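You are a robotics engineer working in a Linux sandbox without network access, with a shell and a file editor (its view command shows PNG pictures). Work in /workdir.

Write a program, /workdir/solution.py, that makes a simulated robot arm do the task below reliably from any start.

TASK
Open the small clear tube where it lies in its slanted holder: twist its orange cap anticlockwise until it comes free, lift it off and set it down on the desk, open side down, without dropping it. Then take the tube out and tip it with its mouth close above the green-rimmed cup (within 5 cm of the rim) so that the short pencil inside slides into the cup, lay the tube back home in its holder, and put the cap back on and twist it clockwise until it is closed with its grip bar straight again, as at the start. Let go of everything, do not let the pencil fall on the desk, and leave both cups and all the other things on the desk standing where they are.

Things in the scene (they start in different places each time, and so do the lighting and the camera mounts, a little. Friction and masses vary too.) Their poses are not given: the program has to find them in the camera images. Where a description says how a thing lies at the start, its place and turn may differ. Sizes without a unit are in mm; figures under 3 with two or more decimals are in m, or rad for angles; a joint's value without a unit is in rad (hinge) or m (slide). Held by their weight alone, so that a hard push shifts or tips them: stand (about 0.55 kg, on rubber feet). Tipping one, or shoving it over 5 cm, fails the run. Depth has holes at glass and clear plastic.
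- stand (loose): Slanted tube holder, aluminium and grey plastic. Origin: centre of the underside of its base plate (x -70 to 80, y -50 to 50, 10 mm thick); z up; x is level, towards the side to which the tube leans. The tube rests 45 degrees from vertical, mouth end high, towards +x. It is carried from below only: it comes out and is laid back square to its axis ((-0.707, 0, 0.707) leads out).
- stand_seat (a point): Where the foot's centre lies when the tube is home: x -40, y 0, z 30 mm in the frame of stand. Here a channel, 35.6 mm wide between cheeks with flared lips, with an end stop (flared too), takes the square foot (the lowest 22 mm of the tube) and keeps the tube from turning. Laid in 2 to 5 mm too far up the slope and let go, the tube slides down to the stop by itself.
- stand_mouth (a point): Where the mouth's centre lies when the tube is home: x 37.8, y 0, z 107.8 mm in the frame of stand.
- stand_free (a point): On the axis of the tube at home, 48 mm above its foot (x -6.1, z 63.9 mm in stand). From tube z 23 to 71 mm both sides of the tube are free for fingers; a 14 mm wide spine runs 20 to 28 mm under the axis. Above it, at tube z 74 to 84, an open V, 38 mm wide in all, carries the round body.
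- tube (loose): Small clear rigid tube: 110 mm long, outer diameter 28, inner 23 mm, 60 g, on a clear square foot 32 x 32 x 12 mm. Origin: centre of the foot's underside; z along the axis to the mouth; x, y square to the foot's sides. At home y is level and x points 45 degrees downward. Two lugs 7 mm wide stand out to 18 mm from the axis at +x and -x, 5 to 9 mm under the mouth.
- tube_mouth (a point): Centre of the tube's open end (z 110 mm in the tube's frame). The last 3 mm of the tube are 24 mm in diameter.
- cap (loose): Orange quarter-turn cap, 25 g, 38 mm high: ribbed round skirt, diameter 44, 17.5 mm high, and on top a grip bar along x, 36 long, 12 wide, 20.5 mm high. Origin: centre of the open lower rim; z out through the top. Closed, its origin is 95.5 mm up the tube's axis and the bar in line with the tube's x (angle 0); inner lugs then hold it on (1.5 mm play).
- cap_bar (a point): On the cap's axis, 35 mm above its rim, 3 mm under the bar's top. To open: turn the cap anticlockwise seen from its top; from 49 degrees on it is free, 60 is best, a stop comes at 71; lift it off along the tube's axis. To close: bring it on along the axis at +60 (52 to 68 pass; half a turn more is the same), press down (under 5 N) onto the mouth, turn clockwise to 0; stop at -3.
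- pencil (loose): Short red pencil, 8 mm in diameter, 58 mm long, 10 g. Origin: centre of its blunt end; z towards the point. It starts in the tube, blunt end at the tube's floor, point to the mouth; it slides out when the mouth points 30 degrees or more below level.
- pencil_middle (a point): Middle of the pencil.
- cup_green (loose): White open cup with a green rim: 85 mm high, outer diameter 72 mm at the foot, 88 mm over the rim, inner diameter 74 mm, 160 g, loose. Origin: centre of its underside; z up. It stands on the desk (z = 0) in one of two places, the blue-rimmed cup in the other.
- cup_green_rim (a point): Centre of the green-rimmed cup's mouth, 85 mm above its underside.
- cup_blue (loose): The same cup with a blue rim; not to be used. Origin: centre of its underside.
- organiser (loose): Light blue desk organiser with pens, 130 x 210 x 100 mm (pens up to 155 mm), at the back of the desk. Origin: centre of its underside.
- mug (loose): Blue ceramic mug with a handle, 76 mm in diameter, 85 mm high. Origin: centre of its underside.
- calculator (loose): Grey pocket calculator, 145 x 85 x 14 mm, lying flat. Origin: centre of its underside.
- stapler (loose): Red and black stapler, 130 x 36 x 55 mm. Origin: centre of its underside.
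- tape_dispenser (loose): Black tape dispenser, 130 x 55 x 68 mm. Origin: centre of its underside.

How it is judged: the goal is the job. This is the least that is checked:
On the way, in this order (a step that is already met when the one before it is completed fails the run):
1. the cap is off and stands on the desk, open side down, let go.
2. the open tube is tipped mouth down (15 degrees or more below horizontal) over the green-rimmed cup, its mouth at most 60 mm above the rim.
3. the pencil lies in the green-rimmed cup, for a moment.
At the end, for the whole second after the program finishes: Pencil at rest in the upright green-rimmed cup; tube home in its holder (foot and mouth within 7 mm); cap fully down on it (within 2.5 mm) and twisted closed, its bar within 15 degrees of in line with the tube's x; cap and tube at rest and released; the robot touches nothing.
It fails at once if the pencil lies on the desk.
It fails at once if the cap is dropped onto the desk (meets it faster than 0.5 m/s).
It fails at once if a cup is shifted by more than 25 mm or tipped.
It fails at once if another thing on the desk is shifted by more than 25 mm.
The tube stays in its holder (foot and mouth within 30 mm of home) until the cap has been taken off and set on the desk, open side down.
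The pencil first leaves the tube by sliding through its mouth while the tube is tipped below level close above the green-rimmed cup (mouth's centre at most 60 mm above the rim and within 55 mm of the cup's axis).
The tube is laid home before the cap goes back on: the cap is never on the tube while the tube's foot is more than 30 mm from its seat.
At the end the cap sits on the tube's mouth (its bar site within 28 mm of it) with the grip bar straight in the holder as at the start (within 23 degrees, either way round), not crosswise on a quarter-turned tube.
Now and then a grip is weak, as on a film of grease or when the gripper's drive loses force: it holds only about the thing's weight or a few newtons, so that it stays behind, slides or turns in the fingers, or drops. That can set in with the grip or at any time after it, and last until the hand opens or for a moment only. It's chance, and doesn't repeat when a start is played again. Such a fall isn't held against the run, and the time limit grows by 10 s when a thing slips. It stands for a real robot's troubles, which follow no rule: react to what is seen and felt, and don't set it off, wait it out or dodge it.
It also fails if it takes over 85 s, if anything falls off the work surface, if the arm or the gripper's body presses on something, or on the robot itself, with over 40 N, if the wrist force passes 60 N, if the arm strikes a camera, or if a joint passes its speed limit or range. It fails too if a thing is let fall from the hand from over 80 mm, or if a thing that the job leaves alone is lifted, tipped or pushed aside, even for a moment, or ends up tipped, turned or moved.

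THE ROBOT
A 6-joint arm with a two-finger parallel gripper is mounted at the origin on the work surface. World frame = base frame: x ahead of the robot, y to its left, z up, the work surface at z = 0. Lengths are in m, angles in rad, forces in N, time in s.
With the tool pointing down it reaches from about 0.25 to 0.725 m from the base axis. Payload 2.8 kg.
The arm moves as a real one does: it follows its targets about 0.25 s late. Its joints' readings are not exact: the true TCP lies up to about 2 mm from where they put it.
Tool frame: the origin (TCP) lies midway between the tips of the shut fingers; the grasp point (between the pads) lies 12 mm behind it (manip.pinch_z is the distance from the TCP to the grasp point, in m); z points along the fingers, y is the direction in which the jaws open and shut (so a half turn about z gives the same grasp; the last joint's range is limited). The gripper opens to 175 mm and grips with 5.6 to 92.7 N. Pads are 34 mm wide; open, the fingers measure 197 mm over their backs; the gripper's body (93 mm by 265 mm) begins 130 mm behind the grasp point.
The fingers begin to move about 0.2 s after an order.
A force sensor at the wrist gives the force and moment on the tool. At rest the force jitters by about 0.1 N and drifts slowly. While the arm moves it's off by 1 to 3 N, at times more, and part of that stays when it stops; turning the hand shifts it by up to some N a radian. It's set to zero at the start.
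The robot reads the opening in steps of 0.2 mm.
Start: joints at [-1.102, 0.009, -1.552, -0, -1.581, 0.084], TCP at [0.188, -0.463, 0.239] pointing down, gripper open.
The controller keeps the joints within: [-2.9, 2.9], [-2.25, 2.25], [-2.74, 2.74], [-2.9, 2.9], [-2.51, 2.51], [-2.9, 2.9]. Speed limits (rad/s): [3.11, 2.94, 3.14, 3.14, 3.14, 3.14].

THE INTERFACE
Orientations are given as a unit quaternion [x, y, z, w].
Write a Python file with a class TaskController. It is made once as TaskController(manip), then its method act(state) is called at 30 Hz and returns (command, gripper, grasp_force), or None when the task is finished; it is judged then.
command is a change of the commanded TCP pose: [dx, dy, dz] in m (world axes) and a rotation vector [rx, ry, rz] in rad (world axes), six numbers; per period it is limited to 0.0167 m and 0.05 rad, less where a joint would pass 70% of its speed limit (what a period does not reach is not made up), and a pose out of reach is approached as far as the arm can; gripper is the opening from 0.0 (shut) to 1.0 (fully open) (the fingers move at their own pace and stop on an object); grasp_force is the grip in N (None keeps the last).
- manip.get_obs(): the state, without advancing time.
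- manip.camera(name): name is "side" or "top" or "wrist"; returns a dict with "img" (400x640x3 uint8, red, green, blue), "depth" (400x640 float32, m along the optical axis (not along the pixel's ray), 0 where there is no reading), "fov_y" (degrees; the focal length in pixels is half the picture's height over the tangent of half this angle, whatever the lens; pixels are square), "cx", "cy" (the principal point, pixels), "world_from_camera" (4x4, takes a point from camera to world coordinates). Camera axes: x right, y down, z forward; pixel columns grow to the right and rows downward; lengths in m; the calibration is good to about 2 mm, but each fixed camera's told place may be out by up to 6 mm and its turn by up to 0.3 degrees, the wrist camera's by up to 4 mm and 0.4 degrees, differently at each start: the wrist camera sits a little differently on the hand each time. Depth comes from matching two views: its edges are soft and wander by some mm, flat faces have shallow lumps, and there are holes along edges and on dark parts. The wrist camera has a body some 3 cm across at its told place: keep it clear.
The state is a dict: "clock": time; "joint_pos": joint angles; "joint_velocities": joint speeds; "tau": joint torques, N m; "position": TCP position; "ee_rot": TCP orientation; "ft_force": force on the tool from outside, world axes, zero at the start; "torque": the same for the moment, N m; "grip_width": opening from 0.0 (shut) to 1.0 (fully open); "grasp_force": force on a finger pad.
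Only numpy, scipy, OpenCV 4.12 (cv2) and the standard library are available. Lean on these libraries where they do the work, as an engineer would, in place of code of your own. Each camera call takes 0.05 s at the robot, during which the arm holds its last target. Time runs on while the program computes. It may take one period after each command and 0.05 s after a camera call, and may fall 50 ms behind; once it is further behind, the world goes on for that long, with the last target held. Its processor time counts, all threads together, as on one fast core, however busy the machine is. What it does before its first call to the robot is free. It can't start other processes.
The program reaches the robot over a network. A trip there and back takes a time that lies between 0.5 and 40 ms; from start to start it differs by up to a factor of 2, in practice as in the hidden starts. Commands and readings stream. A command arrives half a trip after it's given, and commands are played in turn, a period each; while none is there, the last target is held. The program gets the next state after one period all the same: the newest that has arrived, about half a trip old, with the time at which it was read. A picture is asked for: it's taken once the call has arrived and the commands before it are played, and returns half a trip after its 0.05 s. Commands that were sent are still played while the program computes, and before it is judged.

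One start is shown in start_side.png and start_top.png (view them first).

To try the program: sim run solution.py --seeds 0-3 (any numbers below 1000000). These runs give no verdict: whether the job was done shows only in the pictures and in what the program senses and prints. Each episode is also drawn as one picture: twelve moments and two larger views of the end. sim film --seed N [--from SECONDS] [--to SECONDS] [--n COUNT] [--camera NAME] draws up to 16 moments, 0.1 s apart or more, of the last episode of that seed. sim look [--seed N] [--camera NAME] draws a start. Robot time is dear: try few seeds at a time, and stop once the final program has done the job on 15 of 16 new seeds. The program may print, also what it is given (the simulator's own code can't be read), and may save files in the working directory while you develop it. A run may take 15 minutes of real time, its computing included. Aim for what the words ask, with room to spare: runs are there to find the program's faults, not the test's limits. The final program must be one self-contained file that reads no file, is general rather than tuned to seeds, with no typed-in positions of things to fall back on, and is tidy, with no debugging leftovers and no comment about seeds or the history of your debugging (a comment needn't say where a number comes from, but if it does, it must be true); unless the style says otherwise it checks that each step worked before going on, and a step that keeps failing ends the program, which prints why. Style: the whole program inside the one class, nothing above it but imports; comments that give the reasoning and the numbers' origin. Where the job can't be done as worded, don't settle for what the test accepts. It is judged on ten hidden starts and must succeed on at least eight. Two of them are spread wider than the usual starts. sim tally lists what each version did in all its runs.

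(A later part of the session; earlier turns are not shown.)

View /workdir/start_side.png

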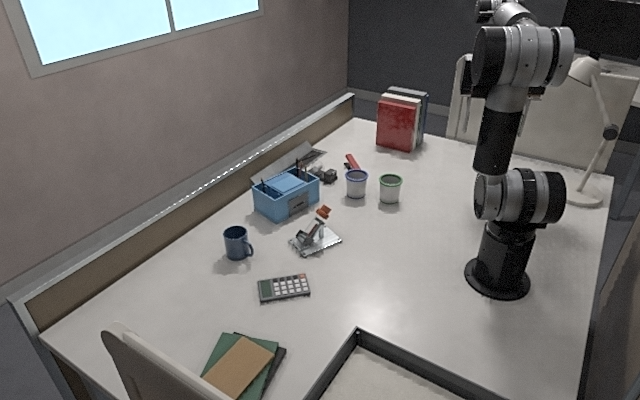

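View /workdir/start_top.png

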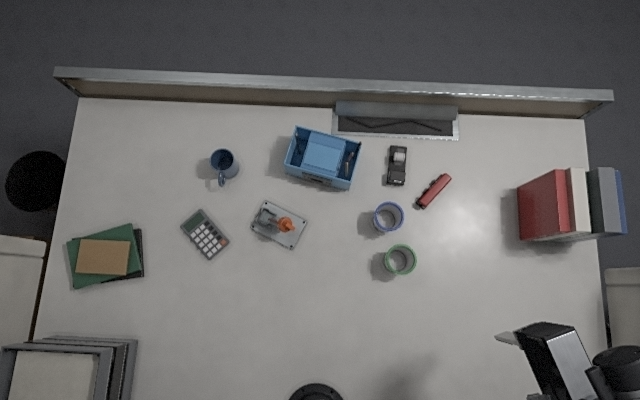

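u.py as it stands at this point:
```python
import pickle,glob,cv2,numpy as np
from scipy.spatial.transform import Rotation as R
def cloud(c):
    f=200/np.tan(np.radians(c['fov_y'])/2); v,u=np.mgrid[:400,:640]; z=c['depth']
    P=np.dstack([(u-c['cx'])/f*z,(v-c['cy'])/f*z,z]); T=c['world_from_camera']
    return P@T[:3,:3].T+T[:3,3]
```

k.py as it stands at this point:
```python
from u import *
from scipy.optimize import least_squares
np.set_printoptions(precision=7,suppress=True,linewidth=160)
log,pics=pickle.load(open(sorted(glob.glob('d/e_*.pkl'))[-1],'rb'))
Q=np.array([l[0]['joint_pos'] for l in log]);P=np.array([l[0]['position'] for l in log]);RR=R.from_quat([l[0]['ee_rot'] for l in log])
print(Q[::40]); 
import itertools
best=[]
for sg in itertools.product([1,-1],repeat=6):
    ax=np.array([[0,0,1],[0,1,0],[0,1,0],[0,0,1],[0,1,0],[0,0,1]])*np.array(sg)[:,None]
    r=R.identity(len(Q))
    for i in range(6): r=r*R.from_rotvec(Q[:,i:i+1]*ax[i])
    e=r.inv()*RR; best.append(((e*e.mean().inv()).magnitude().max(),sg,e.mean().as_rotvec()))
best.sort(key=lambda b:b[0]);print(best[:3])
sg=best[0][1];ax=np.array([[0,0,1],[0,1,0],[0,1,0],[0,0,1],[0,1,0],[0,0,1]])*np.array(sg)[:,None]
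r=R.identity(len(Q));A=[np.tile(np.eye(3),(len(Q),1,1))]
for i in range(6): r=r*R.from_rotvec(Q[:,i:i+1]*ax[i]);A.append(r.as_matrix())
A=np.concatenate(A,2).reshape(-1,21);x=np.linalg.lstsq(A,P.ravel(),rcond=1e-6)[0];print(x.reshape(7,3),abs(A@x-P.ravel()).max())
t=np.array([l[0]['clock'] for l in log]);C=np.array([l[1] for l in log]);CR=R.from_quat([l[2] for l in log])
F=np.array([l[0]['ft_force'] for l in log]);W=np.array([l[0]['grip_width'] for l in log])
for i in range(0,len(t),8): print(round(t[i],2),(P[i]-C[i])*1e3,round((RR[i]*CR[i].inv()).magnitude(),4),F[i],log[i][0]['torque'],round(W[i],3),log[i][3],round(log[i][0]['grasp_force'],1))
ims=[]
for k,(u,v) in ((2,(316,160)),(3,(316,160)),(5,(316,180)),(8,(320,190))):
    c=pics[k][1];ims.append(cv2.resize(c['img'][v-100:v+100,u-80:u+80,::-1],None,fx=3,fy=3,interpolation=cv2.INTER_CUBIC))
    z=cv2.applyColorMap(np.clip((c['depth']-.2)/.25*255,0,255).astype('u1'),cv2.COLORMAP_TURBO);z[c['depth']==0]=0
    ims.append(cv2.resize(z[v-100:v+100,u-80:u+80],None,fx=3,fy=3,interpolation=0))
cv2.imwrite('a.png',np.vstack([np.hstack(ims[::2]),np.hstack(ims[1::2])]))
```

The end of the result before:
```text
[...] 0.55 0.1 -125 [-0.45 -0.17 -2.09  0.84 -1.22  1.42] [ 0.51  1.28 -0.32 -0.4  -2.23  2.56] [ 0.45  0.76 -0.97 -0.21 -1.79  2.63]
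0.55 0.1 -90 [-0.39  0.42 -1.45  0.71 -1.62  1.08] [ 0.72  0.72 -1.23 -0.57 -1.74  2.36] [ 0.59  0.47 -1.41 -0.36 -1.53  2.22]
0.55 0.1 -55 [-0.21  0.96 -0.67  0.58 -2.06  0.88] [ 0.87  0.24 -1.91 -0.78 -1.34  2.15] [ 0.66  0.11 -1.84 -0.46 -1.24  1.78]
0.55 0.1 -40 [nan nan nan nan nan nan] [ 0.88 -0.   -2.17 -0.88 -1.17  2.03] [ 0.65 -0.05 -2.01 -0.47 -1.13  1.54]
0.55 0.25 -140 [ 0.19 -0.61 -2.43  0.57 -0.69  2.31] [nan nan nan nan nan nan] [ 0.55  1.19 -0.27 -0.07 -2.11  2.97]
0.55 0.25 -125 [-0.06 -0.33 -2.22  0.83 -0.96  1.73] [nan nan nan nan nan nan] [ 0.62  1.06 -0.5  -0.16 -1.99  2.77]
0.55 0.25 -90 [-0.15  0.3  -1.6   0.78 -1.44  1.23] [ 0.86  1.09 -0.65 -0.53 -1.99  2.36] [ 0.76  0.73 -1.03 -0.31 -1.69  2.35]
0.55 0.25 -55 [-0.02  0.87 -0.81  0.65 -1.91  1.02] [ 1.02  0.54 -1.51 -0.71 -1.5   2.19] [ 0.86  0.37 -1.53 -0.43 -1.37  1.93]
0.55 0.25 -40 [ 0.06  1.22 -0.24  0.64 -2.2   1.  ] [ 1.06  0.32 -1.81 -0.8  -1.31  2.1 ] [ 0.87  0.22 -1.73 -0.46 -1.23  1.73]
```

```bash
cd /workdir; cat > solution.py <<'E'
import cv2
import numpy as np
from scipy import ndimage
from scipy.optimize import least_squares


class TaskController:
    """Uncap the tube, pour the pencil into the green cup, lay the tube home, cap it again.

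    The job is one generator that yields a command per period. Poses are 4x4 matrices,
    lengths in m. The top camera finds things roughly; the wrist camera, calibrated on the
    finger pads, fits the known shapes to their outlines. Every step starts by looking where
    its object is, so after a slip or a drop the same step is simply tried again.
    """

    class Setback(Exception):
        """A step went wrong in a way that another try may mend."""

    DT = 1 / 30
    TRIES = 5

    # Arm: axes and link vectors, fitted to logged joint angles and TCP poses.
    AXES = np.array([[0, 0, 1], [0, 1, 0], [0, -1, 0], [0, 0, 1], [0, -1, 0], [0, 0, 1.]])
    LINKS = np.array([[0, .00868, .28903], [0, 0, .35139], [0, 0, .49529],
                      [0, -.05044, 0], [0, 0, .40689], [0, 0, 0]])
    LIMITS = np.array([2.9, 2.25, 2.74, 2.9, 2.51, 2.9])
    JOINT_SPEED = 1.7       # rad/s; the controller clips commands at 70% of about 3
    STROKE = .175
    # Hand as boxes (centre, half size) in the tool frame: body, wrist, camera with bracket.
    HAND = np.array([[[0, 0, -.19], [.047, .133, .049]], [[0, 0, -.35], [.055, .055, .11]],
                     [[.07, .01, -.25], [.025, .025, .025]]])
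    CRUISE = .18            # TCP height that takes a carried thing over the stand (.137)

    # Sizes from the task's description.
    CAP_SEAT = .0955        # the closed cap's rim, up the tube's axis
    TUBE_LENGTH = .110
    RIM_HEIGHT = .085
    OPEN_ANGLE = np.radians(60)
    TUBE_GRIP = .048        # middle of the stretch that is free for fingers
    CAP_GRIP = .020         # fingertips just over the skirt (.0175): no room to slide in
    # The base plate's four dark screws, measured in wrist pictures.
    SCREWS = np.array([[x, y, .0105] for x in (-.062, .072) for y in (-.042, .042)])

    def __init__(self, manip):
        self.manip = manip
        self.pinch = manip.pinch_z
        self.cap_parts = [self._cylinder(.0216, 0, .0175), self._box(.018, .006, .0175, .038)]
        self.tube_parts = [self._cylinder(.014, .012, .107), self._cylinder(.012, .107, .110),
                           self._box(.016, .016, 0, .012), self._box(.018, .0035, .101, .105)]
        self.pixels = np.dstack(np.meshgrid(np.arange(640.), np.arange(400.)))
        self.state = manip.get_obs()
        self.target = self._hand_pose()
        self.opening = self.STROKE
        self.force = 30.
        self.held_width = None      # jaw gap while a thing is carried
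        self.mount_fix = np.eye(4)  # told wrist camera frame to the true one
        self.poured = False
        self.job = self._job()

    def act(self, state):
        self.state = state
        command = next(self.job, None)
        if command is None:
            return None
        return command, self.opening / self.STROKE, self.force

    # ------------------------------------------------------------------ geometry

    @staticmethod
    def _tf(x=0., y=0., z=0., rx=0., ry=0., rz=0.):
        """Pose from a shift and a rotation vector."""
        pose = np.eye(4)
        pose[:3, :3] = cv2.Rodrigues(np.array([rx, ry, rz], float))[0]
        pose[:3, 3] = x, y, z
        return pose

    @staticmethod
    def _apply(pose, points):
        return np.asarray(points) @ pose[:3, :3].T + pose[:3, 3]

    @staticmethod
    def _turn(start, end):
        """World rotation vector from one orientation to another."""
        return Rotation.from_matrix(end[:3, :3] @ start[:3, :3].T).as_rotvec()

    @staticmethod
    def _wrap(angle, period=2 * np.pi):
        return (angle + period / 2) % period - period / 2

    @staticmethod
    def _cylinder(radius, low, high):
        angles = np.linspace(0, 2 * np.pi, 24, endpoint=False)
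        return np.array([[radius * np.cos(a), radius * np.sin(a), z]
                         for a in angles for z in (low, high)])

    @staticmethod
    def _box(half_x, half_y, low, high):
        return np.array([[x, y, z] for x in (-half_x, half_x) for y in (-half_y, half_y)
                         for z in (low, high)])

    @staticmethod
    def _solid_distance(excess):
        """Signed distance to a box or cylinder, from how far a point exceeds each half size."""
        return np.linalg.norm(np.maximum(excess, 0), axis=-1) + np.minimum(excess.max(-1), 0)

    def _at_height(self, pose, z):
        return self._tf(z=z - pose[2, 3]) @ pose

    def _hand_pose(self):
        return self._tf(*self.state["position"],
                        *Rotation.from_quat(self.state["ee_rot"]).as_rotvec())

    def _gap(self):
        return self.state["grip_width"] * self.STROKE

    def _home(self):
        """Pose of the tube when it lies in the holder."""
        return self.stand @ self._tf(-.04, 0, .03, ry=np.pi / 4)

    def _seat(self, angle=0., lift=0.):
        """Pose of the cap on the tube at home, turned open by angle and drawn off by lift."""
        return self._home() @ self._tf(z=self.CAP_SEAT + lift, rz=angle)

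    # ------------------------------------------------------------------ reach and clearance

    def _forward(self, joints):
        """TCP pose and Jacobian."""
        turn, place, axes, origins = np.eye(3), np.zeros(3), [], []
        for axis, link, angle in zip(self.AXES, self.LINKS, joints):
            axes.append(turn @ axis)
            origins.append(place)
            turn = turn @ cv2.Rodrigues(axis * angle)[0]
            place = place + turn @ link
        pose = np.eye(4)
        pose[:3, :3], pose[:3, 3] = turn * [-1, -1, 1], place
        return pose, np.hstack([np.cross(axes, place - np.array(origins)), axes]).T

    def _bearings(self, pose):
        """Bearing of the wrist from the base, and the hand's yaw within half a turn of it."""
        wrist = pose[:3, 3] - self.LINKS[4, 2] * pose[:3, 2]
        bearing = np.arctan2(wrist[1], wrist[0])
        yaw = np.arctan2(pose[1, 0] + pose[0, 1], pose[0, 0] - pose[1, 1])
        return bearing, bearing + self._wrap(yaw - bearing)

    def _inverse(self, pose, joints=None):
        """Elbow-up joint angles by damped Newton steps; None if out of reach."""
        if joints is None:
            bearing, yaw = self._bearings(pose)
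            joints = np.array([bearing, .2, -1.6, 0, -1.5, bearing - yaw])
        for _ in range(15):
            now, jacobian = self._forward(joints)
            error = np.r_[pose[:3, 3] - now[:3, 3], self._turn(now, pose)]
            if abs(error).max() < 1e-3:
                return joints
            step = np.linalg.solve(jacobian.T @ jacobian + 1e-4 * np.eye(6), jacobian.T @ error)
            joints = joints + step / max(1, abs(step).max() / .6)
        return None

    def _clearance(self, pose, fingers):
        """Distance of the hand from the things around, the robot's column and the desk."""
        boxes = np.r_[self.HAND, [fingers]]
        local = self._apply(np.linalg.inv(pose), self.obstacles)
        around = self._solid_distance(abs(local[:, None] - boxes[:, 0]) - boxes[:, 1]).min()
        lowest = self._apply(pose, self.HAND[:, 0])[:, 2] - self.HAND[:, 1] @ abs(pose[2, :3])
        return min(around, lowest.min())

    def _ease(self, poses):
        """1 if all poses are comfortable, under 0 if one collides or is out of range."""
        fingers = [[0, 0, -.07], [.017, .038, .07]]
        ease = 1.
        for pose in poses:
            joints = self._inverse(pose)
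            if joints is None:
                return -9.
            # A stretched elbow and a straight wrist are singular; keep 0.3 rad from both.
            margin = min((self.LIMITS - abs(joints)).min(), -joints[2] - .3, -joints[4] - .3)
            ease = min(ease, margin / .15, self._clearance(pose, fingers) / .02)
        return ease

    def _choose(self, what, options, poses_of):
        """The first option whose hand poses are comfortable, or else the least cramped."""
        best, best_ease = None, 0.
        for option in options:
            ease = self._ease(poses_of(option))
            if ease > best_ease:
                best, best_ease = option, ease
            if ease >= 1:
                break
        if best is None:
            raise self.Setback(f"no room to {what}")
        return best

    # ------------------------------------------------------------------ motion

    def _step(self, pose=None):
        """One period: command the pose, then watch for a lost grip or a collision."""
        pose = self.target if pose is None else pose
        command = np.r_[pose[:3, 3] - self.target[:3, 3], self._turn(self.target, pose)]
        self.target = pose
        yield command
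        if self.held_width is not None and self._gap() < self.held_width - .006:
            self.held_width = None
            raise self.Setback("it slipped out of the fingers")

    def _wait(self, seconds):
        for _ in range(round(seconds / self.DT)):
            yield from self._step()

    def _settle(self, tolerance=.001):
        """Wait for the lagging arm to arrive, for a second at most."""
        for _ in range(30):
            now = self._hand_pose()
            if (np.linalg.norm(now[:3, 3] - self.target[:3, 3]) < tolerance
                    and np.linalg.norm(self._turn(now, self.target)) < 8 * tolerance):
                return
            yield from self._step()

    def _to_coords(self, pose):
        """Position, yaw and tilt. Blending these keeps the last joint inside its range and
        changes the slope of a carried tube evenly."""
        yaw = self._bearings(pose)[1]
        tilt = self._turn(self._tf(rx=np.pi), self._tf(rz=-yaw) @ pose)
        return np.r_[pose[:3, 3], yaw, tilt[:2]]

    def _from_coords(self, c):
        return self._tf(*c[:3], rz=c[3]) @ self._tf(rx=c[4], ry=c[5]) @ self._tf(rx=np.pi)

    def _move(self, *legs, speed=.4, spin=1.2):
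        """Pass through poses, or (pose, speed) pairs, with rounded corners."""
        coords, times = [self._to_coords(self.target)], [0.]
        joints = self._inverse(self.target, self.state["joint_pos"])
        for leg in legs:
            pose, pace = leg if isinstance(leg, tuple) else (leg, speed)
            start, end = coords[-1], self._to_coords(pose)
            length, angle = np.linalg.norm((end - start).reshape(2, 3), axis=1)
            count = int(max(length / .05, angle / .2)) + 1
            for c in np.linspace(start, end, count + 1)[1:]:
                previous, joints = joints, self._inverse(self._from_coords(c), joints)
                if previous is None or joints is None or (abs(joints) > self.LIMITS).any():
                    raise self.Setback("a path leaves the arm's range")
                coords.append(c)
                times.append(times[-1] + max(length / count / pace, angle / count / spin, 1e-4,
                                             abs(joints - previous).max() / self.JOINT_SPEED))
        ticks = np.arange(-4, times[-1] / self.DT + 6) * self.DT
        path = np.column_stack([np.interp(ticks, times, c) for c in np.transpose(coords)])
        for c in ndimage.uniform_filter1d(path, 9, axis=0, mode="nearest")[1:]:
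            yield from self._step(self._from_coords(c))

    def _travel(self, goal, leave=None, height=None):
        """Go by the pose leave, up, across at a height that clears the desk's things, and down."""
        start = self.target if leave is None else leave
        fingers = [[0, 0, -.06], [.04, max(.04, self.opening / 2 + .011), .09]]  # with the load
        lowest = self.CRUISE if height is None else height
        for z in lowest + np.arange(0, .13, .03):
            ends = [self._at_height(p, max(z, p[2, 3])) for p in (start, goal)]
            line = np.linspace(*map(self._to_coords, ends), 9)[1:-1]
            if min(self._clearance(self._from_coords(c), fingers) for c in line) > .015:
                break
        first = [] if leave is None else [(leave, .15)]
        yield from self._move(*first, *ends, (goal, .3))
        yield from self._settle(.0015)

    def _feel(self, goal, speed=.006, limit=1.5):
        """Creep to the goal; stop where something pushes back. Returns whether it did."""
        yield from self._settle(.0006)
        rest = []
        for _ in range(4):
            rest.append(self.state["ft_force"])
            yield from self._step()
        way = goal[:3, 3] - self.target[:3, 3]
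        length = np.linalg.norm(way)
        way, start, pushes = way / length, self.target, [0., 0.]
        for tick in range(1, int((length / speed + .3) / self.DT)):
            done = min(length, tick * speed * self.DT)
            yield from self._step(self._tf(*way * done) @ start)
            pushes.append((np.mean(rest, axis=0) - self.state["ft_force"]) @ way)
            if min(pushes[-2:]) > limit:
                # The target has run ahead of the arm: take it back to the point of contact.
                reached = (self.state["position"] - start[:3, 3]) @ way
                yield from self._step(self._tf(*way * min(done, reached + .0002)) @ start)
                return True
        return False

    def _grip(self, width):
        """Close the jaws, gently, on something of about this width."""
        gaps = []
        self.opening = min(self.opening, self._gap())
        for _ in range(60):
            self.opening = max(0., self.opening - .003)
            yield from self._step()
            gaps.append(self._gap())
            if self.opening == 0 and len(gaps) > 10 and gaps[-4] - gaps[-1] < .0003:
                break
        if abs(self._gap() - width) > .004:
            raise self.Setback(f"the jaws closed to {self._gap() * 1e3:.0f} mm, "
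                               f"not {width * 1e3:.0f}")
        self.held_width = self._gap()

    def _release(self):
        """Open by 20 mm: enough to let go, little enough to hit nothing."""
        self.held_width = None
        self.opening = min(self._gap() + .02, self.STROKE)
        for _ in range(30):
            yield from self._step()
            if self._gap() > self.opening - .004:
                break

    # ------------------------------------------------------------------ pictures

    def _look(self, name="wrist"):
        view = dict(self.manip.camera(name))
        view["focal"] = 200 / np.tan(np.radians(view["fov_y"]) / 2)
        view["centre"] = np.array([view["cx"], view["cy"]])
        view["pose"] = np.array(view["world_from_camera"])
        view["free"] = np.ones((400, 640), np.uint8)    # pixels that the hand does not hide
        if name == "wrist":
            view["hand"] = view["pose"] @ np.linalg.inv(self.mount)
            view["pose"] = view["pose"] @ self.mount_fix
            finger = self._box(.0175, .0065, -.14, 0)
            for part in (finger + [0, self._gap() / 2 + .0055, 0],
                         finger - [0, self._gap() / 2 + .0055, 0],
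                         self._box(.026, .133, -.2, -.139)):
                corners = self._project(view, self._apply(view["hand"], part))
                cv2.fillConvexPoly(view["free"], cv2.convexHull(np.int32(corners.round())), 0)
        return view

    @staticmethod
    def _project(view, points):
        local = (points - view["pose"][:3, 3]) @ view["pose"][:3, :3]
        return local[..., :2] / np.maximum(local[..., 2:], .01) * view["focal"] + view["centre"]

    @staticmethod
    def _rays(view, pixels):
        """World directions of pixels, scaled to one unit of depth."""
        flat = (pixels - view["centre"]) / view["focal"]
        return flat @ view["pose"][:3, :2].T + view["pose"][:3, 2]

    def _points(self, view, mask):
        mask = mask & (view["depth"] > 0)
        return view["pose"][:3, 3] + self._rays(view, self.pixels[mask]) * view["depth"][mask, None]

    def _on_level(self, view, pixels, z):
        rays, eye = self._rays(view, pixels), view["pose"][:3, 3]
        return eye + rays * (z - eye[2]) / rays[..., 2:]

    @staticmethod
    def _hue_mask(view, low, high, saturation):
        hsv = cv2.cvtColor(cv2.GaussianBlur(view["img"], (3, 3), .6), cv2.COLOR_RGB2HSV)
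        return (((hsv[..., 0].astype(int) - low) % 180 <= high - low)
                & (hsv[..., 1] > saturation) & (hsv[..., 2] > 35))

    @staticmethod
    def _blobs(mask, least):
        """Connected parts of a mask with at least this many pixels, largest first."""
        _, labels, stats, _ = cv2.connectedComponentsWithStats(np.uint8(mask))
        areas = stats[1:, cv2.CC_STAT_AREA]
        return [labels == i + 1 for i in np.argsort(-areas) if areas[i] >= least]

    def _orange(self, view):
        return self._hue_mask(view, 4, 19, 85)

    @staticmethod
    def _holes(view, size):
        """Clear plastic gives no depth; the opening removes the thin holes along edges."""
        return cv2.morphologyEx(np.uint8(view["depth"] == 0), cv2.MORPH_OPEN,
                                np.ones((size, size), np.uint8)) > 0

    def _near(self, view, mask, point, radius):
        """The part of a mask that lies within radius of a point, as the camera sees it."""
        reach = radius * view["focal"] / np.linalg.norm(point - view["pose"][:3, 3])
        disc = np.zeros(mask.shape, np.uint8)
        cv2.circle(disc, tuple(int(c) for c in self._project(view, point)), int(reach), 1, -1)
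        return mask & (disc & view["free"] > 0)

    @staticmethod
    def _outline(mask, free, count=120):
        """Outline pixels, without those where something else covers the shape."""
        contours = cv2.findContours(np.uint8(mask), cv2.RETR_EXTERNAL, cv2.CHAIN_APPROX_NONE)[0]
        points = np.vstack([np.zeros((0, 2), int)] + [c[:, 0] for c in contours if len(c) > 15])
        free = cv2.erode(free, np.ones((5, 5), np.uint8), borderValue=0)
        points = points[free[points[:, 1], points[:, 0]] > 0]
        return points[::len(points) // count + 1].astype(float)

    def _outline_error(self, view, parts, pose, outline):
        """Signed distance in pixels of outline points from the silhouette of convex parts."""
        distances = []
        for part in parts:
            flat = np.float32(self._project(view, self._apply(pose, part)))
            hull = cv2.convexHull(flat)[:, 0].astype(float)
            along = np.diff(hull, axis=0, append=hull[:1])
            normals = along[:, ::-1] * [1, -1] / (np.hypot(*along.T)[:, None] + 1e-9)
            distances.append((outline @ normals.T - (hull * normals).sum(1)).max(1))
        return np.min(distances, axis=0) + .5   # outline pixels lie half a pixel inside

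    def _fit(self, errors, guess, spread):
        """Robust fit of a pose. spread: how far it may be from the guess along and about the
        guess's own axes, 0 for not at all. Returns the pose and the share of errors under 1.5."""
        spread = np.array(spread, float)
        free = spread > 0

        def pose_of(x):
            change = np.zeros(6)
            change[free] = (x - 1) * spread[free]
            return guess @ self._tf(*change)

        x = np.ones(free.sum())
        for scale in (4., 1.):      # a wide catch first, then outliers are let go
            x = least_squares(lambda v: np.r_[errors(pose_of(v)), 2 * (v - 1)], x, loss="cauchy",
                              f_scale=scale, diff_step=2e-3, ftol=2e-3, max_nfev=10).x
        return pose_of(x), np.mean(abs(errors(pose_of(x))) < 1.5)

    def _best_fit(self, errors, guesses, spread, keep=1):
        """Refine the most promising guesses and take the best result."""
        def cost(pose, scale):
            return np.log1p((errors(pose) / scale) ** 2).sum()
        guesses = sorted(guesses, key=lambda pose: cost(pose, 3))[:keep]
        return min((self._fit(errors, g, spread) for g in guesses), key=lambda f: cost(f[0], 1))

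    # ------------------------------------------------------------------ finding things

    def _calibrate(self):
        """Fit the wrist camera's mount to the edges of the open hand, which are dark against
        the desk. This makes the camera most exact right where the fingers are."""
        self.mount = np.eye(4)
        view = self._look()
        hand = self._hand_pose()
        self.mount = np.linalg.inv(hand) @ view["pose"]
        grey = np.float32(view["img"]).mean(2)
        # Ends in the tool frame, measured in wrist pictures, and the search range in pixels:
        # the body's near edge, then each pad's tip and far edge.
        edges = [([.0215, -.03, -.1415], [.0215, .03, -.1415], [0, 0, 1], 25)]
        for y in (-self._gap() / 2, self._gap() / 2):
            edges += [([-.011, y, -.002], [.011, y, -.002], [0, 0, 1], 10),
                      ([-.015, y, -.006], [-.015, y, -.036], [-1, 0, 0], 10)]

        def line(fix, a, b):
            ends = self._project({**view, "pose": self.mount @ fix}, np.array([a, b]))
            along = ends[1] - ends[0]
            return ends, np.array([along[1], -along[0]]) / np.hypot(*along)

        found = []
        for a, b, outward, reach in edges:
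            ends, normal = line(np.eye(4), a, b)
            out = line(np.eye(4), a, a + np.multiply(outward, .001))[0]
            normal *= np.sign(normal @ (out[1] - out[0]))
            across = np.arange(-reach, reach, .1)[:, None] * normal
            spots = np.linspace(*ends, 14)[:, None] + across
            profiles = ndimage.map_coordinates(grey, [spots[..., 1], spots[..., 0]], order=1)
            steps = ndimage.gaussian_filter1d(profiles, 7, axis=1, order=1).argmax(1)
            found.append(spots[np.arange(14), steps])

        def errors(fix):
            lines = [line(fix, a, b) for a, b, _, _ in edges]
            return 4 * np.concatenate([(p - e[0]) @ n for p, (e, n) in zip(found, lines)])

        fix, share = self._fit(errors, np.eye(4), [.004] * 3 + [.007] * 3)
        if share < .6:
            raise self.Setback("the finger pads do not show clearly in the wrist camera")
        self.mount_fix = fix

    def _find_rim(self, view, near=None):
        """Centre of the green rim: green pixels, taken to the rim's height, must form a ring."""
        mask = self._hue_mask(view, 45, 88, 35) & (view["free"] > 0)
        points = self._points(view, mask) if near is None else None
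        flat = self._on_level(view, self.pixels[mask], self.RIM_HEIGHT - .002)[:, :2]
        radius = .0405      # midway between the inner and the outer radius

        def off_ring(centre, spots):
            return (np.linalg.norm(spots - centre, axis=-1) - radius) / .004

        if near is None:
            # Depth tells the rim from flat green things; the ring's centre is found by voting.
            high = points[(points[:, 2] > .05) & (points[:, 2] < .11), :2]
            if len(high) < 10:
                return None
            grid = np.mgrid[-.05:.051:.005, -.05:.051:.005].reshape(2, -1).T
            centres = np.median(high, axis=0) + grid
            flat = flat[np.linalg.norm(flat - np.median(high, axis=0), axis=1) < .1]
            near = centres[(abs(off_ring(centres[:, None], flat)) < 1.2).sum(1).argmax()]
        flat = flat[abs(off_ring(near[:2], flat)) < 4]
        sectors = np.unique(np.arctan2(*(flat - near[:2]).T) // (np.pi / 8))
        if len(sectors) < 9:        # less than half of the ring is seen
            return None
        centre = least_squares(off_ring, near[:2], args=(flat,), loss="cauchy", x_scale=.01).x
        return np.r_[centre, self.RIM_HEIGHT]

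    def _survey(self):
        """From the top camera: the stand roughly, the green cup, and all that is in the way."""
        view = self._look("top")
        cloud = self._points(view, self.pixels.sum(2) % 3 == 0)
        self.top_bias = np.median(cloud[(abs(cloud[:, 2]) < .025) & (abs(cloud[:, 1]) < .4), 2])
        cloud[:, 2] -= self.top_bias

        # The cap is the orange blob at the right height with the tube's depth hole beside it.
        holes, options = self._holes(view, 3), []
        for blob in self._blobs(self._orange(view), 40):
            points = self._points(view, blob)
            if len(points) and abs(np.median(points[:, 2]) - self.top_bias - .115) < .025:
                cap = self._on_level(view, self.pixels[blob].mean(0), .108)
                for hole in self._blobs(self._near(view, holes, cap, .11), 40)[:1]:
                    tube = self._on_level(view, self.pixels[hole].mean(0), .058)
                    options.append((blob.sum(), cap, cap - tube))
        if not options:
            raise self.Setback("the capped tube is not to be seen")
        _, cap, lean = max(options, key=lambda option: option[0])
        # The middle of the closed cap is 38 mm along the stand's x.
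        self.stand = self._tf(*cap[:2], rz=np.arctan2(lean[1], lean[0])) @ self._tf(-.038)
        self.rim = self._find_rim(view)
        if self.rim is None:
            raise self.Setback("the green rim is not to be seen")

        on_stand = (abs(self._apply(np.linalg.inv(self.stand), cloud)[:, :2] - [.005, 0])
                    < [.085, .06]).all(1)
        # Under .22 m and off the base: that leaves out the arm in its start pose.
        things = cloud[(cloud[:, 2] > .011) & (cloud[:, 2] < .22) & ~on_stand
                       & (np.hypot(cloud[:, 0], cloud[:, 1]) > .16) & (abs(cloud[:, 1]) < .6)]
        # Pens are too thin for the depth picture: the whole organiser counts as tall as they.
        blue = self._blobs(self._hue_mask(view, 92, 110, 80), 600)[:1]
        pens = [self._points(view, blob) * [1, 1, 0] + [0, 0, .155] for blob in blue]
        column = [self._cylinder(r, z, z + .04) for r, z in
                  ((.1, 0), (.07, .08), (.08, .16), (.13, .24), (.13, .32))]
        cells = np.round(np.vstack([things, *pens, *column]) / .01).astype(int)
        self.obstacles = np.unique(cells, axis=0) * .01

    def _find_stand(self, view, reach=.007):
        """Correct the stand's pose by the screws that show. Returns how many did."""
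        grey = cv2.GaussianBlur(np.float32(view["img"]).mean(2), (0, 0), .8)
        closed = cv2.morphologyEx(grey, cv2.MORPH_CLOSE, np.ones((11, 11), np.uint8))
        # A screw is darker than its surroundings on every side; edges and shadows are not.
        ring = np.zeros((15, 15), np.uint8)
        cv2.circle(ring, (7, 7), 6, 1)
        spot = (cv2.erode(grey, ring) - grey) / (closed + 1)
        seen, found = [], []
        for screw in self.SCREWS:
            score = spot * self._near(view, spot > .12, self._apply(self.stand, screw), reach)
            if score.any():
                row, column = np.unravel_index(score.argmax(), score.shape)
                patch = np.s_[max(row - 5, 0):row + 6, max(column - 5, 0):column + 6]
                weight = np.maximum((closed - grey)[patch] - .4 * (closed - grey)[row, column], 0)
                seen.append(screw)
                found.append(np.average(self.pixels[patch], (0, 1), weight))
        if len(seen) < 2:
            return 0

        def errors(pose):
            return 2 * (self._project(view, self._apply(pose, seen)) - found).ravel()

        # Height is left a little free: it takes up the arm's own error in this posture.
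        pose, share = self._fit(errors, self.stand, [.02, .02, .002, 0, 0, .2])
        if share < .75:
            return 0
        self.stand = pose
        return len(seen)

    def _cap_errors(self, view, near, radius=.05):
        """Misfit of a cap pose to the orange outline and to the depth inside it."""
        mask = self._near(view, self._orange(view), near, radius)
        mask = np.any([np.zeros_like(mask)] + self._blobs(mask, 150), axis=0)
        outline = self._outline(mask, view["free"])
        points = self._points(view, ndimage.binary_erosion(mask, iterations=2))
        points = points[::len(points) // 150 + 1]
        if len(outline) < 20 or len(points) < 20:
            return None

        def errors(pose):
            p = self._apply(np.linalg.inv(pose), points)
            skirt = np.c_[np.hypot(p[:, 0], p[:, 1]) - .0216, abs(p[:, 2] - .00875) - .00875]
            bar = abs(p - [0, 0, .02775]) - [.018, .006, .01025]
            depth = np.minimum(self._solid_distance(skirt), self._solid_distance(bar))
            return np.r_[self._outline_error(view, self.cap_parts, pose, outline), depth / .002]
        return errors

    def _tube_errors(self, views, near, radius=.085):
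        """Misfit of a tube pose to the hole that it leaves in the depth pictures."""
        outlines = []
        for view in views:
            mask = self._near(view, self._holes(view, 5), near, radius)
            mask = np.any([np.zeros_like(mask)] + self._blobs(mask, 300), axis=0)
            outlines.append(self._outline(mask, view["free"] & ~self._orange(view), 150))
        if min(map(len, outlines)) < 30:
            return None
        return lambda pose: np.concatenate([self._outline_error(v, self.tube_parts, pose, o)
                                            for v, o in zip(views, outlines)])

    def _in_hand(self, view, errors, grip):
        """The hand's pose on a held thing. Flat jaws let it slide along the pads and swivel."""
        if errors is None:
            raise self.Setback("nothing shows between the fingers")
        back = np.linalg.inv(grip)
        guesses = [view["hand"] @ self._tf(z=-self.pinch, ry=swivel) @ self._tf(z=self.pinch)
                   for swivel in np.radians([0, -20, 20, -45, 45])]
        pose, share = self._best_fit(lambda hand: errors(hand @ back), guesses,
                                     [.01, .001, .008, 0, .2, 0])
        if share < .6:
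            raise self.Setback("the thing in the fingers does not look as it should")
        return grip @ np.linalg.inv(pose) @ view["hand"]

    # ------------------------------------------------------------------ the job

    def _cap_grips(self):
        """Hand poses on the cap's bar, best first. Leaning along the bar eases the reach, but
        the fingertips must then stay higher for their corners to clear the skirt."""
        return [self._tf(z=self.CAP_GRIP + .015 * abs(np.sin(lean)), ry=lean)
                @ self._tf(rz=flip) @ self._tf(rx=np.pi)
                for lean in np.radians([0, -12, 12, -24, 24]) for flip in (0, np.pi)]

    def _tube_grips(self):
        """Hand poses on the tube, best first: square to it with the camera on the mouth's
        side, then more upright, then with the camera on the foot's side."""
        return [self._tf(z=self.TUBE_GRIP, ry=np.pi / 2 + lean) @ self._tf(z=self.pinch, rz=flip)
                for flip in (np.pi, 0) for lean in np.radians([0, 12, 24])]

    def _locate(self):
        """Find the scene, and the stand exactly from above."""
        self._calibrate()
        self._survey()
        self.opening = .06
        down = [self.stand @ self._tf(-.02, 0, .19, rz=turn) @ self._tf(rx=np.pi)
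                for turn in (0, .5, -.5)]
        yield from self._travel(self._choose("look at the stand", down, lambda pose: [pose]))
        view = self._look()
        cap = self._cap_errors(view, self._seat()[:3, 3], .06)
        tube = self._tube_errors([view], self._apply(self._home(), [0, 0, .05]))
        if cap is None or tube is None:
            raise self.Setback("the wrist camera does not see the capped tube")
        home, seat = (np.linalg.inv(self.stand) @ pose for pose in (self._home(), self._seat()))
        self.stand, _ = self._fit(lambda pose: np.r_[cap(pose @ seat), tube(pose @ home)],
                                  self.stand, [.02, .02, 0, 0, 0, .3])
        if self._find_stand(view) < 3:
            raise self.Setback("the stand's screws are not where they should be")

    def _twist(self, pose, grip, angle):
        """Turn the held cap, now at pose, about its own axis."""
        turns = np.linspace(0, angle, 9)[1:]
        yield from self._move(*[pose @ self._tf(rz=turn) @ grip for turn in turns], spin=.9)
        yield from self._settle()

    def _uncap(self):
        grip = self._choose("turn the cap", self._cap_grips(), lambda g: [
            self._seat(angle, lift) @ g for angle in (0, self.OPEN_ANGLE) for lift in (0, .045)])
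        self.cap_grip = grip
        self.opening = .05
        yield from self._travel(self._seat(0, .045) @ grip)
        view = self._look()
        before = self.stand
        n = self._find_stand(view)
        print('stand', n, self._rel(before, self.stand))
        errors = self._cap_errors(view, self._seat(0, .015)[:3, 3])
        cap, share = self._best_fit(errors, [self._seat()], [.004, .004, .002, 0, 0, .1])
        print('cap', share, self._rel(self._seat(), cap))
        self.opening = .034
        yield from self._move(cap @ grip, speed=.08)
        yield from self._settle(.0006)
        yield from self._grip(.012)
        yield from self._twist(cap, grip, self.OPEN_ANGLE)
        cap = cap @ self._tf(rz=self.OPEN_ANGLE)
        self.cap_off = cap
        yield from self._move(cap @ self._tf(z=.024) @ grip, speed=.06)
        yield from self._settle(.002)
        view = self._look()
        held = self._in_hand(view, self._cap_errors(view, view["hand"][:3, 3]), grip)
        print('held', self._rel(grip, held))
        spots = [self.stand @ self._tf(x, y, rz=.5) for x, y in
                 ((.13, -.04), (.13, .04), (.08, -.1), (.17, 0), (.08, .1), (0, -.12))]
        spot = self._choose("set the cap down", spots, lambda s: [s @ grip])
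        spot = self._at_height(spot, 0)
        yield from self._travel(spot @ self._tf(z=.02) @ held, cap @ self._tf(z=.045) @ grip, .15)
        view = self._look()
        held = self._in_hand(view, self._cap_errors(view, view["hand"][:3, 3]), grip)
        print('held', self._rel(grip, held))
        yield from self._move(spot @ self._tf(z=.004) @ held, speed=.08)
        t = yield from self._feel(spot @ self._tf(z=-.004) @ held, .008)
        print('touch', t, (self._hand_pose() @ np.linalg.inv(held))[2, 3])
        self.cap = self._hand_pose() @ np.linalg.inv(held)
        yield from self._release()
        yield from self._move(self._tf(z=.04) @ self.target, speed=.2)
        yield from self._settle(.003)
        view = self._look()
        cap, share = self._best_fit(self._cap_errors(view, self.cap[:3, 3]), [self.cap], [.01, .01, .003, .1, .1, .2])
        print('parked', share, self._rel(self.cap, cap))

    def _rel(self, a, b):
        d = np.linalg.inv(a) @ b
        return round(self.state["clock"], 1), np.round(d[:3, 3] * 1e3, 1), np.degrees(self._turn(np.eye(4), d)).round(1)

    def _pouring(self, heading, slope):
        """Tube pose over the cup. The mouth stays 12 mm short of the cup's axis, since the
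        pencil flies on, and sinks from 50 to 25 mm over the rim as the foot rises."""
        height = np.interp(slope, np.radians([-45, 15]), [.025, .05])
        return (self._tf(*self.rim, rz=heading) @ self._tf(-.012, 0, height, ry=np.pi / 2 - slope)
                @ self._tf(z=-self.TUBE_LENGTH))

    def _empty_tube(self):
        home = self._home()
        grip = self._choose("grip the tube", self._tube_grips(), lambda g: [home @ g, home @ self._tf(-.06) @ g])
        self.opening = .052
        yield from self._travel(home @ self._tf(-.06) @ grip)
        view = self._look()
        before = self.stand
        n = self._find_stand(view)
        print('stand', n, self._rel(before, self.stand))
        home = self._home()
        tube, share = self._fit(self._tube_errors([view], self._apply(home, [0, 0, .055])), home, [.003, .005, .005, .05, .03, .05])
        print('tube', share, self._rel(home, tube))
        yield from self._move(home @ grip, speed=.1)
        yield from self._settle(.0008)
        yield from self._grip(.028)
        yield from self._move(home @ self._tf(-.04, 0, .002) @ grip, speed=.1)
        yield from self._settle(.003)
        view = self._look()
        held = self._in_hand(view, self._tube_errors([view], view["hand"][:3, 3]), grip)
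        print('held', self._rel(grip, held))
        lean = np.arctan2(home[1, 2], home[0, 2])
        slopes = np.radians([15, -15, -45])
        heading = self._choose("pour", lean + np.radians([0, 25, -25, 50, -50, 75, -75, 100, 130]),
                               lambda h: [self._pouring(h, s) @ held for s in slopes])
        yield from self._travel(self._pouring(heading, slopes[0]) @ held, height=.16)
        view = self._look()
        held = self._in_hand(view, self._tube_errors([view], view["hand"][:3, 3]), grip)
        rim = self._find_rim(view, self.rim)
        print('held', self._rel(grip, held), 'rim', self.rim, rim, np.degrees(heading-lean))
        if rim is not None: self.rim = rim
        arc = [self._pouring(heading, s) @ held for s in np.linspace(slopes[0], slopes[-1], 7)]
        yield from self._move(*arc, spin=.9)
        yield from self._wait(.7)
        view = self._look()
        yield from self._move(*arc[::-1])
        view = self._look()
        yield from self._travel(home @ self._tf(-.04, 0, .003) @ held, height=.17)
        view = self._look()
        before = self.stand
        n = self._find_stand(view)
        print('stand', n, self._rel(before, self.stand))
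        held = self._in_hand(view, self._tube_errors([view], view["hand"][:3, 3]), grip)
        print('held', self._rel(grip, held))
        yield from self._move(home @ self._tf(-.004, 0, .003) @ grip, speed=.06)
        t = yield from self._feel(home @ self._tf(.003, 0, .003) @ grip, .008)
        print('touch', t, self._rel(home @ grip, self._hand_pose()))
        yield from self._release()
        yield from self._move(home @ self._tf(-.06) @ grip, speed=.15)
        yield from self._settle(.002)
        view = self._look()
        tube, share = self._fit(self._tube_errors([view], self._apply(home, [0, 0, .055])), home, [.003, .005, .005, .05, .03, .05])
        print('tube', share, self._rel(home, tube))

    def _recap(self):
        grip = self.cap_grip
        self.opening = .05
        yield from self._travel(self._tf(z=.045) @ self.cap @ grip)
        view = self._look()
        cap, share = self._best_fit(self._cap_errors(view, self.cap[:3, 3]), [self.cap], [.01, .01, .001, 0, 0, .2])
        print('parked', share, self._rel(self.cap, cap))
        self.opening = .034
        yield from self._move(cap @ grip, speed=.1)
        yield from self._settle(.0006)
        yield from self._grip(.012)
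        yield from self._travel(self.cap_off @ self._tf(z=.028) @ grip, self._tf(z=.02) @ self.target, .15)
        view = self._look()
        before = self.stand
        n = self._find_stand(view)
        print('stand', n, self._rel(before, self.stand), 'seat', self._rel(self.cap_off, self._seat(self.OPEN_ANGLE)))
        held = self._in_hand(view, self._cap_errors(view, view["hand"][:3, 3]), grip)
        print('held', self._rel(grip, held))
        yield from self._move(self.cap_off @ self._tf(z=.017) @ grip, speed=.08)
        t = yield from self._feel(self.cap_off @ self._tf(z=.003) @ grip, .02, 4)
        print('touch', t, self._rel(self.cap_off @ grip, self._hand_pose()))
        t = yield from self._feel(self.cap_off @ self._tf(z=-.003) @ grip, .005)
        print('touch', t, self._rel(self.cap_off @ grip, self._hand_pose()))
        cap = self.target @ np.linalg.inv(grip)
        yield from self._twist(cap, grip, -self.OPEN_ANGLE)
        yield from self._release()
        yield from self._move(self._seat(0, .045) @ grip, speed=.15)
        yield from self._settle(.002)
        view = self._look()
        errors = self._cap_errors(view, self._seat(0, .015)[:3, 3])
        cap, share = self._best_fit(errors, [self._seat()], [.004, .004, .004, 0, 0, .3])
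        print('cap', share, self._rel(self._seat(), cap))

    def _job(self):
        try:
            yield from self._locate()
            yield from self._uncap()
            yield from self._empty_tube()
            yield from self._recap()
        except self.Setback as why:
            print("Stopped:", why)
E
sed -i 's/^from scipy.optimize import least_squares/&\nfrom scipy.spatial.transform import Rotation/' solution.py
cat > off.py <<'E'
from u import *
import time
from solution import TaskController as TC
class M:
    pinch_z=.0115
    def __init__(s,d): s.d=d
    def get_obs(s): return s.d['st']
    def camera(s,n): return s.d[n]
np.set_printoptions(precision=4,suppress=True)
if __name__=='__main__':
  for f in sorted(glob.glob('d/p_*.pkl')):
    c=TC(M(pickle.load(open(f,'rb'))));t=time.time();c._calibrate();t1=time.time();c._survey()
    print(c._rel(c.mount,c.mount@c.mount_fix)[1:],c.stand[:2,3],np.degrees(np.arctan2(c.stand[1,0],c.stand[0,0])).round(),c.rim,len(c.obstacles),round(t1-t,3),round(time.time()-t1,3))
    for g in (c._cap_grips(),c._tube_grips()): pass
    t=time.time()
    print('  ',[round(c._ease([c._seat(a,l)@g for a in(0,1.05) for l in (0,.045)]),1) for g in c._cap_grips()],[round(c._ease([c._home()@g,c._home()@c._tf(-.06)@g]),1) for g in c._tube_grips()],time.time()-t)
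  print(c._tube_grips()[0],c._tube_grips()[2])
E
OMP_NUM_THREADS=1 python3 off.py | sed 's/np.float64//g'
```

```text
(array([-0.6, -2.9, -1.2]), array([-0.4, -0.2, -0.1])) [0.5796 0.1956] -104.0 [ 0.5896 -0.2563  0.085 ] 4924 0.117 0.145
   [1.0, (0.1), 1.0, (0.9), 1.0, (-0.3), 1.0, 1.0, 1.0, (-0.3)] [(-0.1), 1.0, 1.0, (-0.1), 1.0, 1.0] 0.708303689956665
(array([ 1.7, -1.2,  0. ]), array([-0.2,  0.1,  0.1])) [0.4025 0.2503] -54.0 [ 0.5425 -0.3308  0.085 ] 4813 0.055 0.121
   [1.0, (-0.6), 1.0, (-0.4), 1.0, (-0.8), 1.0, (-0.4), (-0.4), (-1.1)] [1.0, 1.0, 1.0, 1.0, 1.0, 1.0] 0.5676774978637695
(array([-1.5, -2.2,  0.8]), array([-0.3,  0.1,  0.2])) [0.4078 0.1947] -81.0 [ 0.5439 -0.0942  0.085 ] 4712 0.07 0.132
   [1.0, (-1.9), 1.0, (-1.6), 1.0, (-2.0), 1.0, (-1.0), 1.0, (-1.3)] [1.0, 1.0, 1.0, 1.0, 1.0, 1.0] 0.5874545574188232
(array([-0.5,  0.7,  1.6]), array([-0.1,  0.1,  0.1])) [0.4439 0.1018] -104.0 [ 0.5182 -0.2982  0.085 ] 4825 0.072 0.278
   [1.0, (-1.2), 1.0, (-0.6), 1.0, (-1.6), 1.0, (0.7), 1.0, (-1.7)] [1.0, 1.0, 1.0, 1.0, 1.0, 1.0] 0.6285269260406494
(array([-1.6, -0.3,  2.8]), array([-0.2, -0. ,  0.1])) [0.5643 0.1023] -120.0 [ 0.6334 -0.0859  0.085 ] 5463 0.074 0.187
   [1.0, (0.4), 1.0, 1.0, 1.0, (-0.2), 1.0, 1.0, 1.0, (-0.6)] [(-1.3), (-0.4), (0.4), (-1.3), (-0.4), (0.4)] 0.5961980819702148
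(array([-0.8,  3.6, -3. ]), array([0.2, 0. , 0.2])) [0.4981 0.1911] -119.0 [ 0.5602 -0.2167  0.085 ] 4823 0.062 0.216
   [1.0, 1.0, 1.0, 1.0, 1.0, (-0.0), 1.0, 1.0, 1.0, (-0.7)] [1.0, 1.0, 1.0, 1.0, 1.0, 1.0] 0.6158289909362793
(array([-0.5,  5.3, -1. ]), array([ 0.2, -0.2, -0. ])) [0.4013 0.2596] -101.0 [ 0.6805 -0.1991  0.085 ] 4655 0.074 0.185
   [1.0, (0.3), 1.0, 1.0, 1.0, (-0.7), 1.0, 1.0, 1.0, (-1.2)] [1.0, 1.0, 1.0, 1.0, 1.0, 1.0] 0.5544776916503906
(array([0.2, 1. , 0.8]), array([0.1, 0. , 0.2])) [0.5057 0.251 ] -97.0 [ 0.4869 -0.3618  0.085 ] 5160 0.056 0.236
   [1.0, (-0.2), 1.0, (0.8), 1.0, (-0.6), 1.0, 1.0, 1.0, (-0.7)] [1.0, 1.0, 1.0, 1.0, 1.0, 1.0] 0.5526161193847656
[[-0.     -0.      1.      0.0115]
 [ 0.     -1.      0.      0.    ]
 [ 1.      0.      0.      0.048 ]
 [ 0.      0.      0.      1.    ]] [[ 0.4067  0.      0.9135  0.0105]
 [ 0.     -1.      0.      0.    ]
 [ 0.9135  0.     -0.4067  0.0433]
 [ 0.      0.      0.      1.    ]]
```

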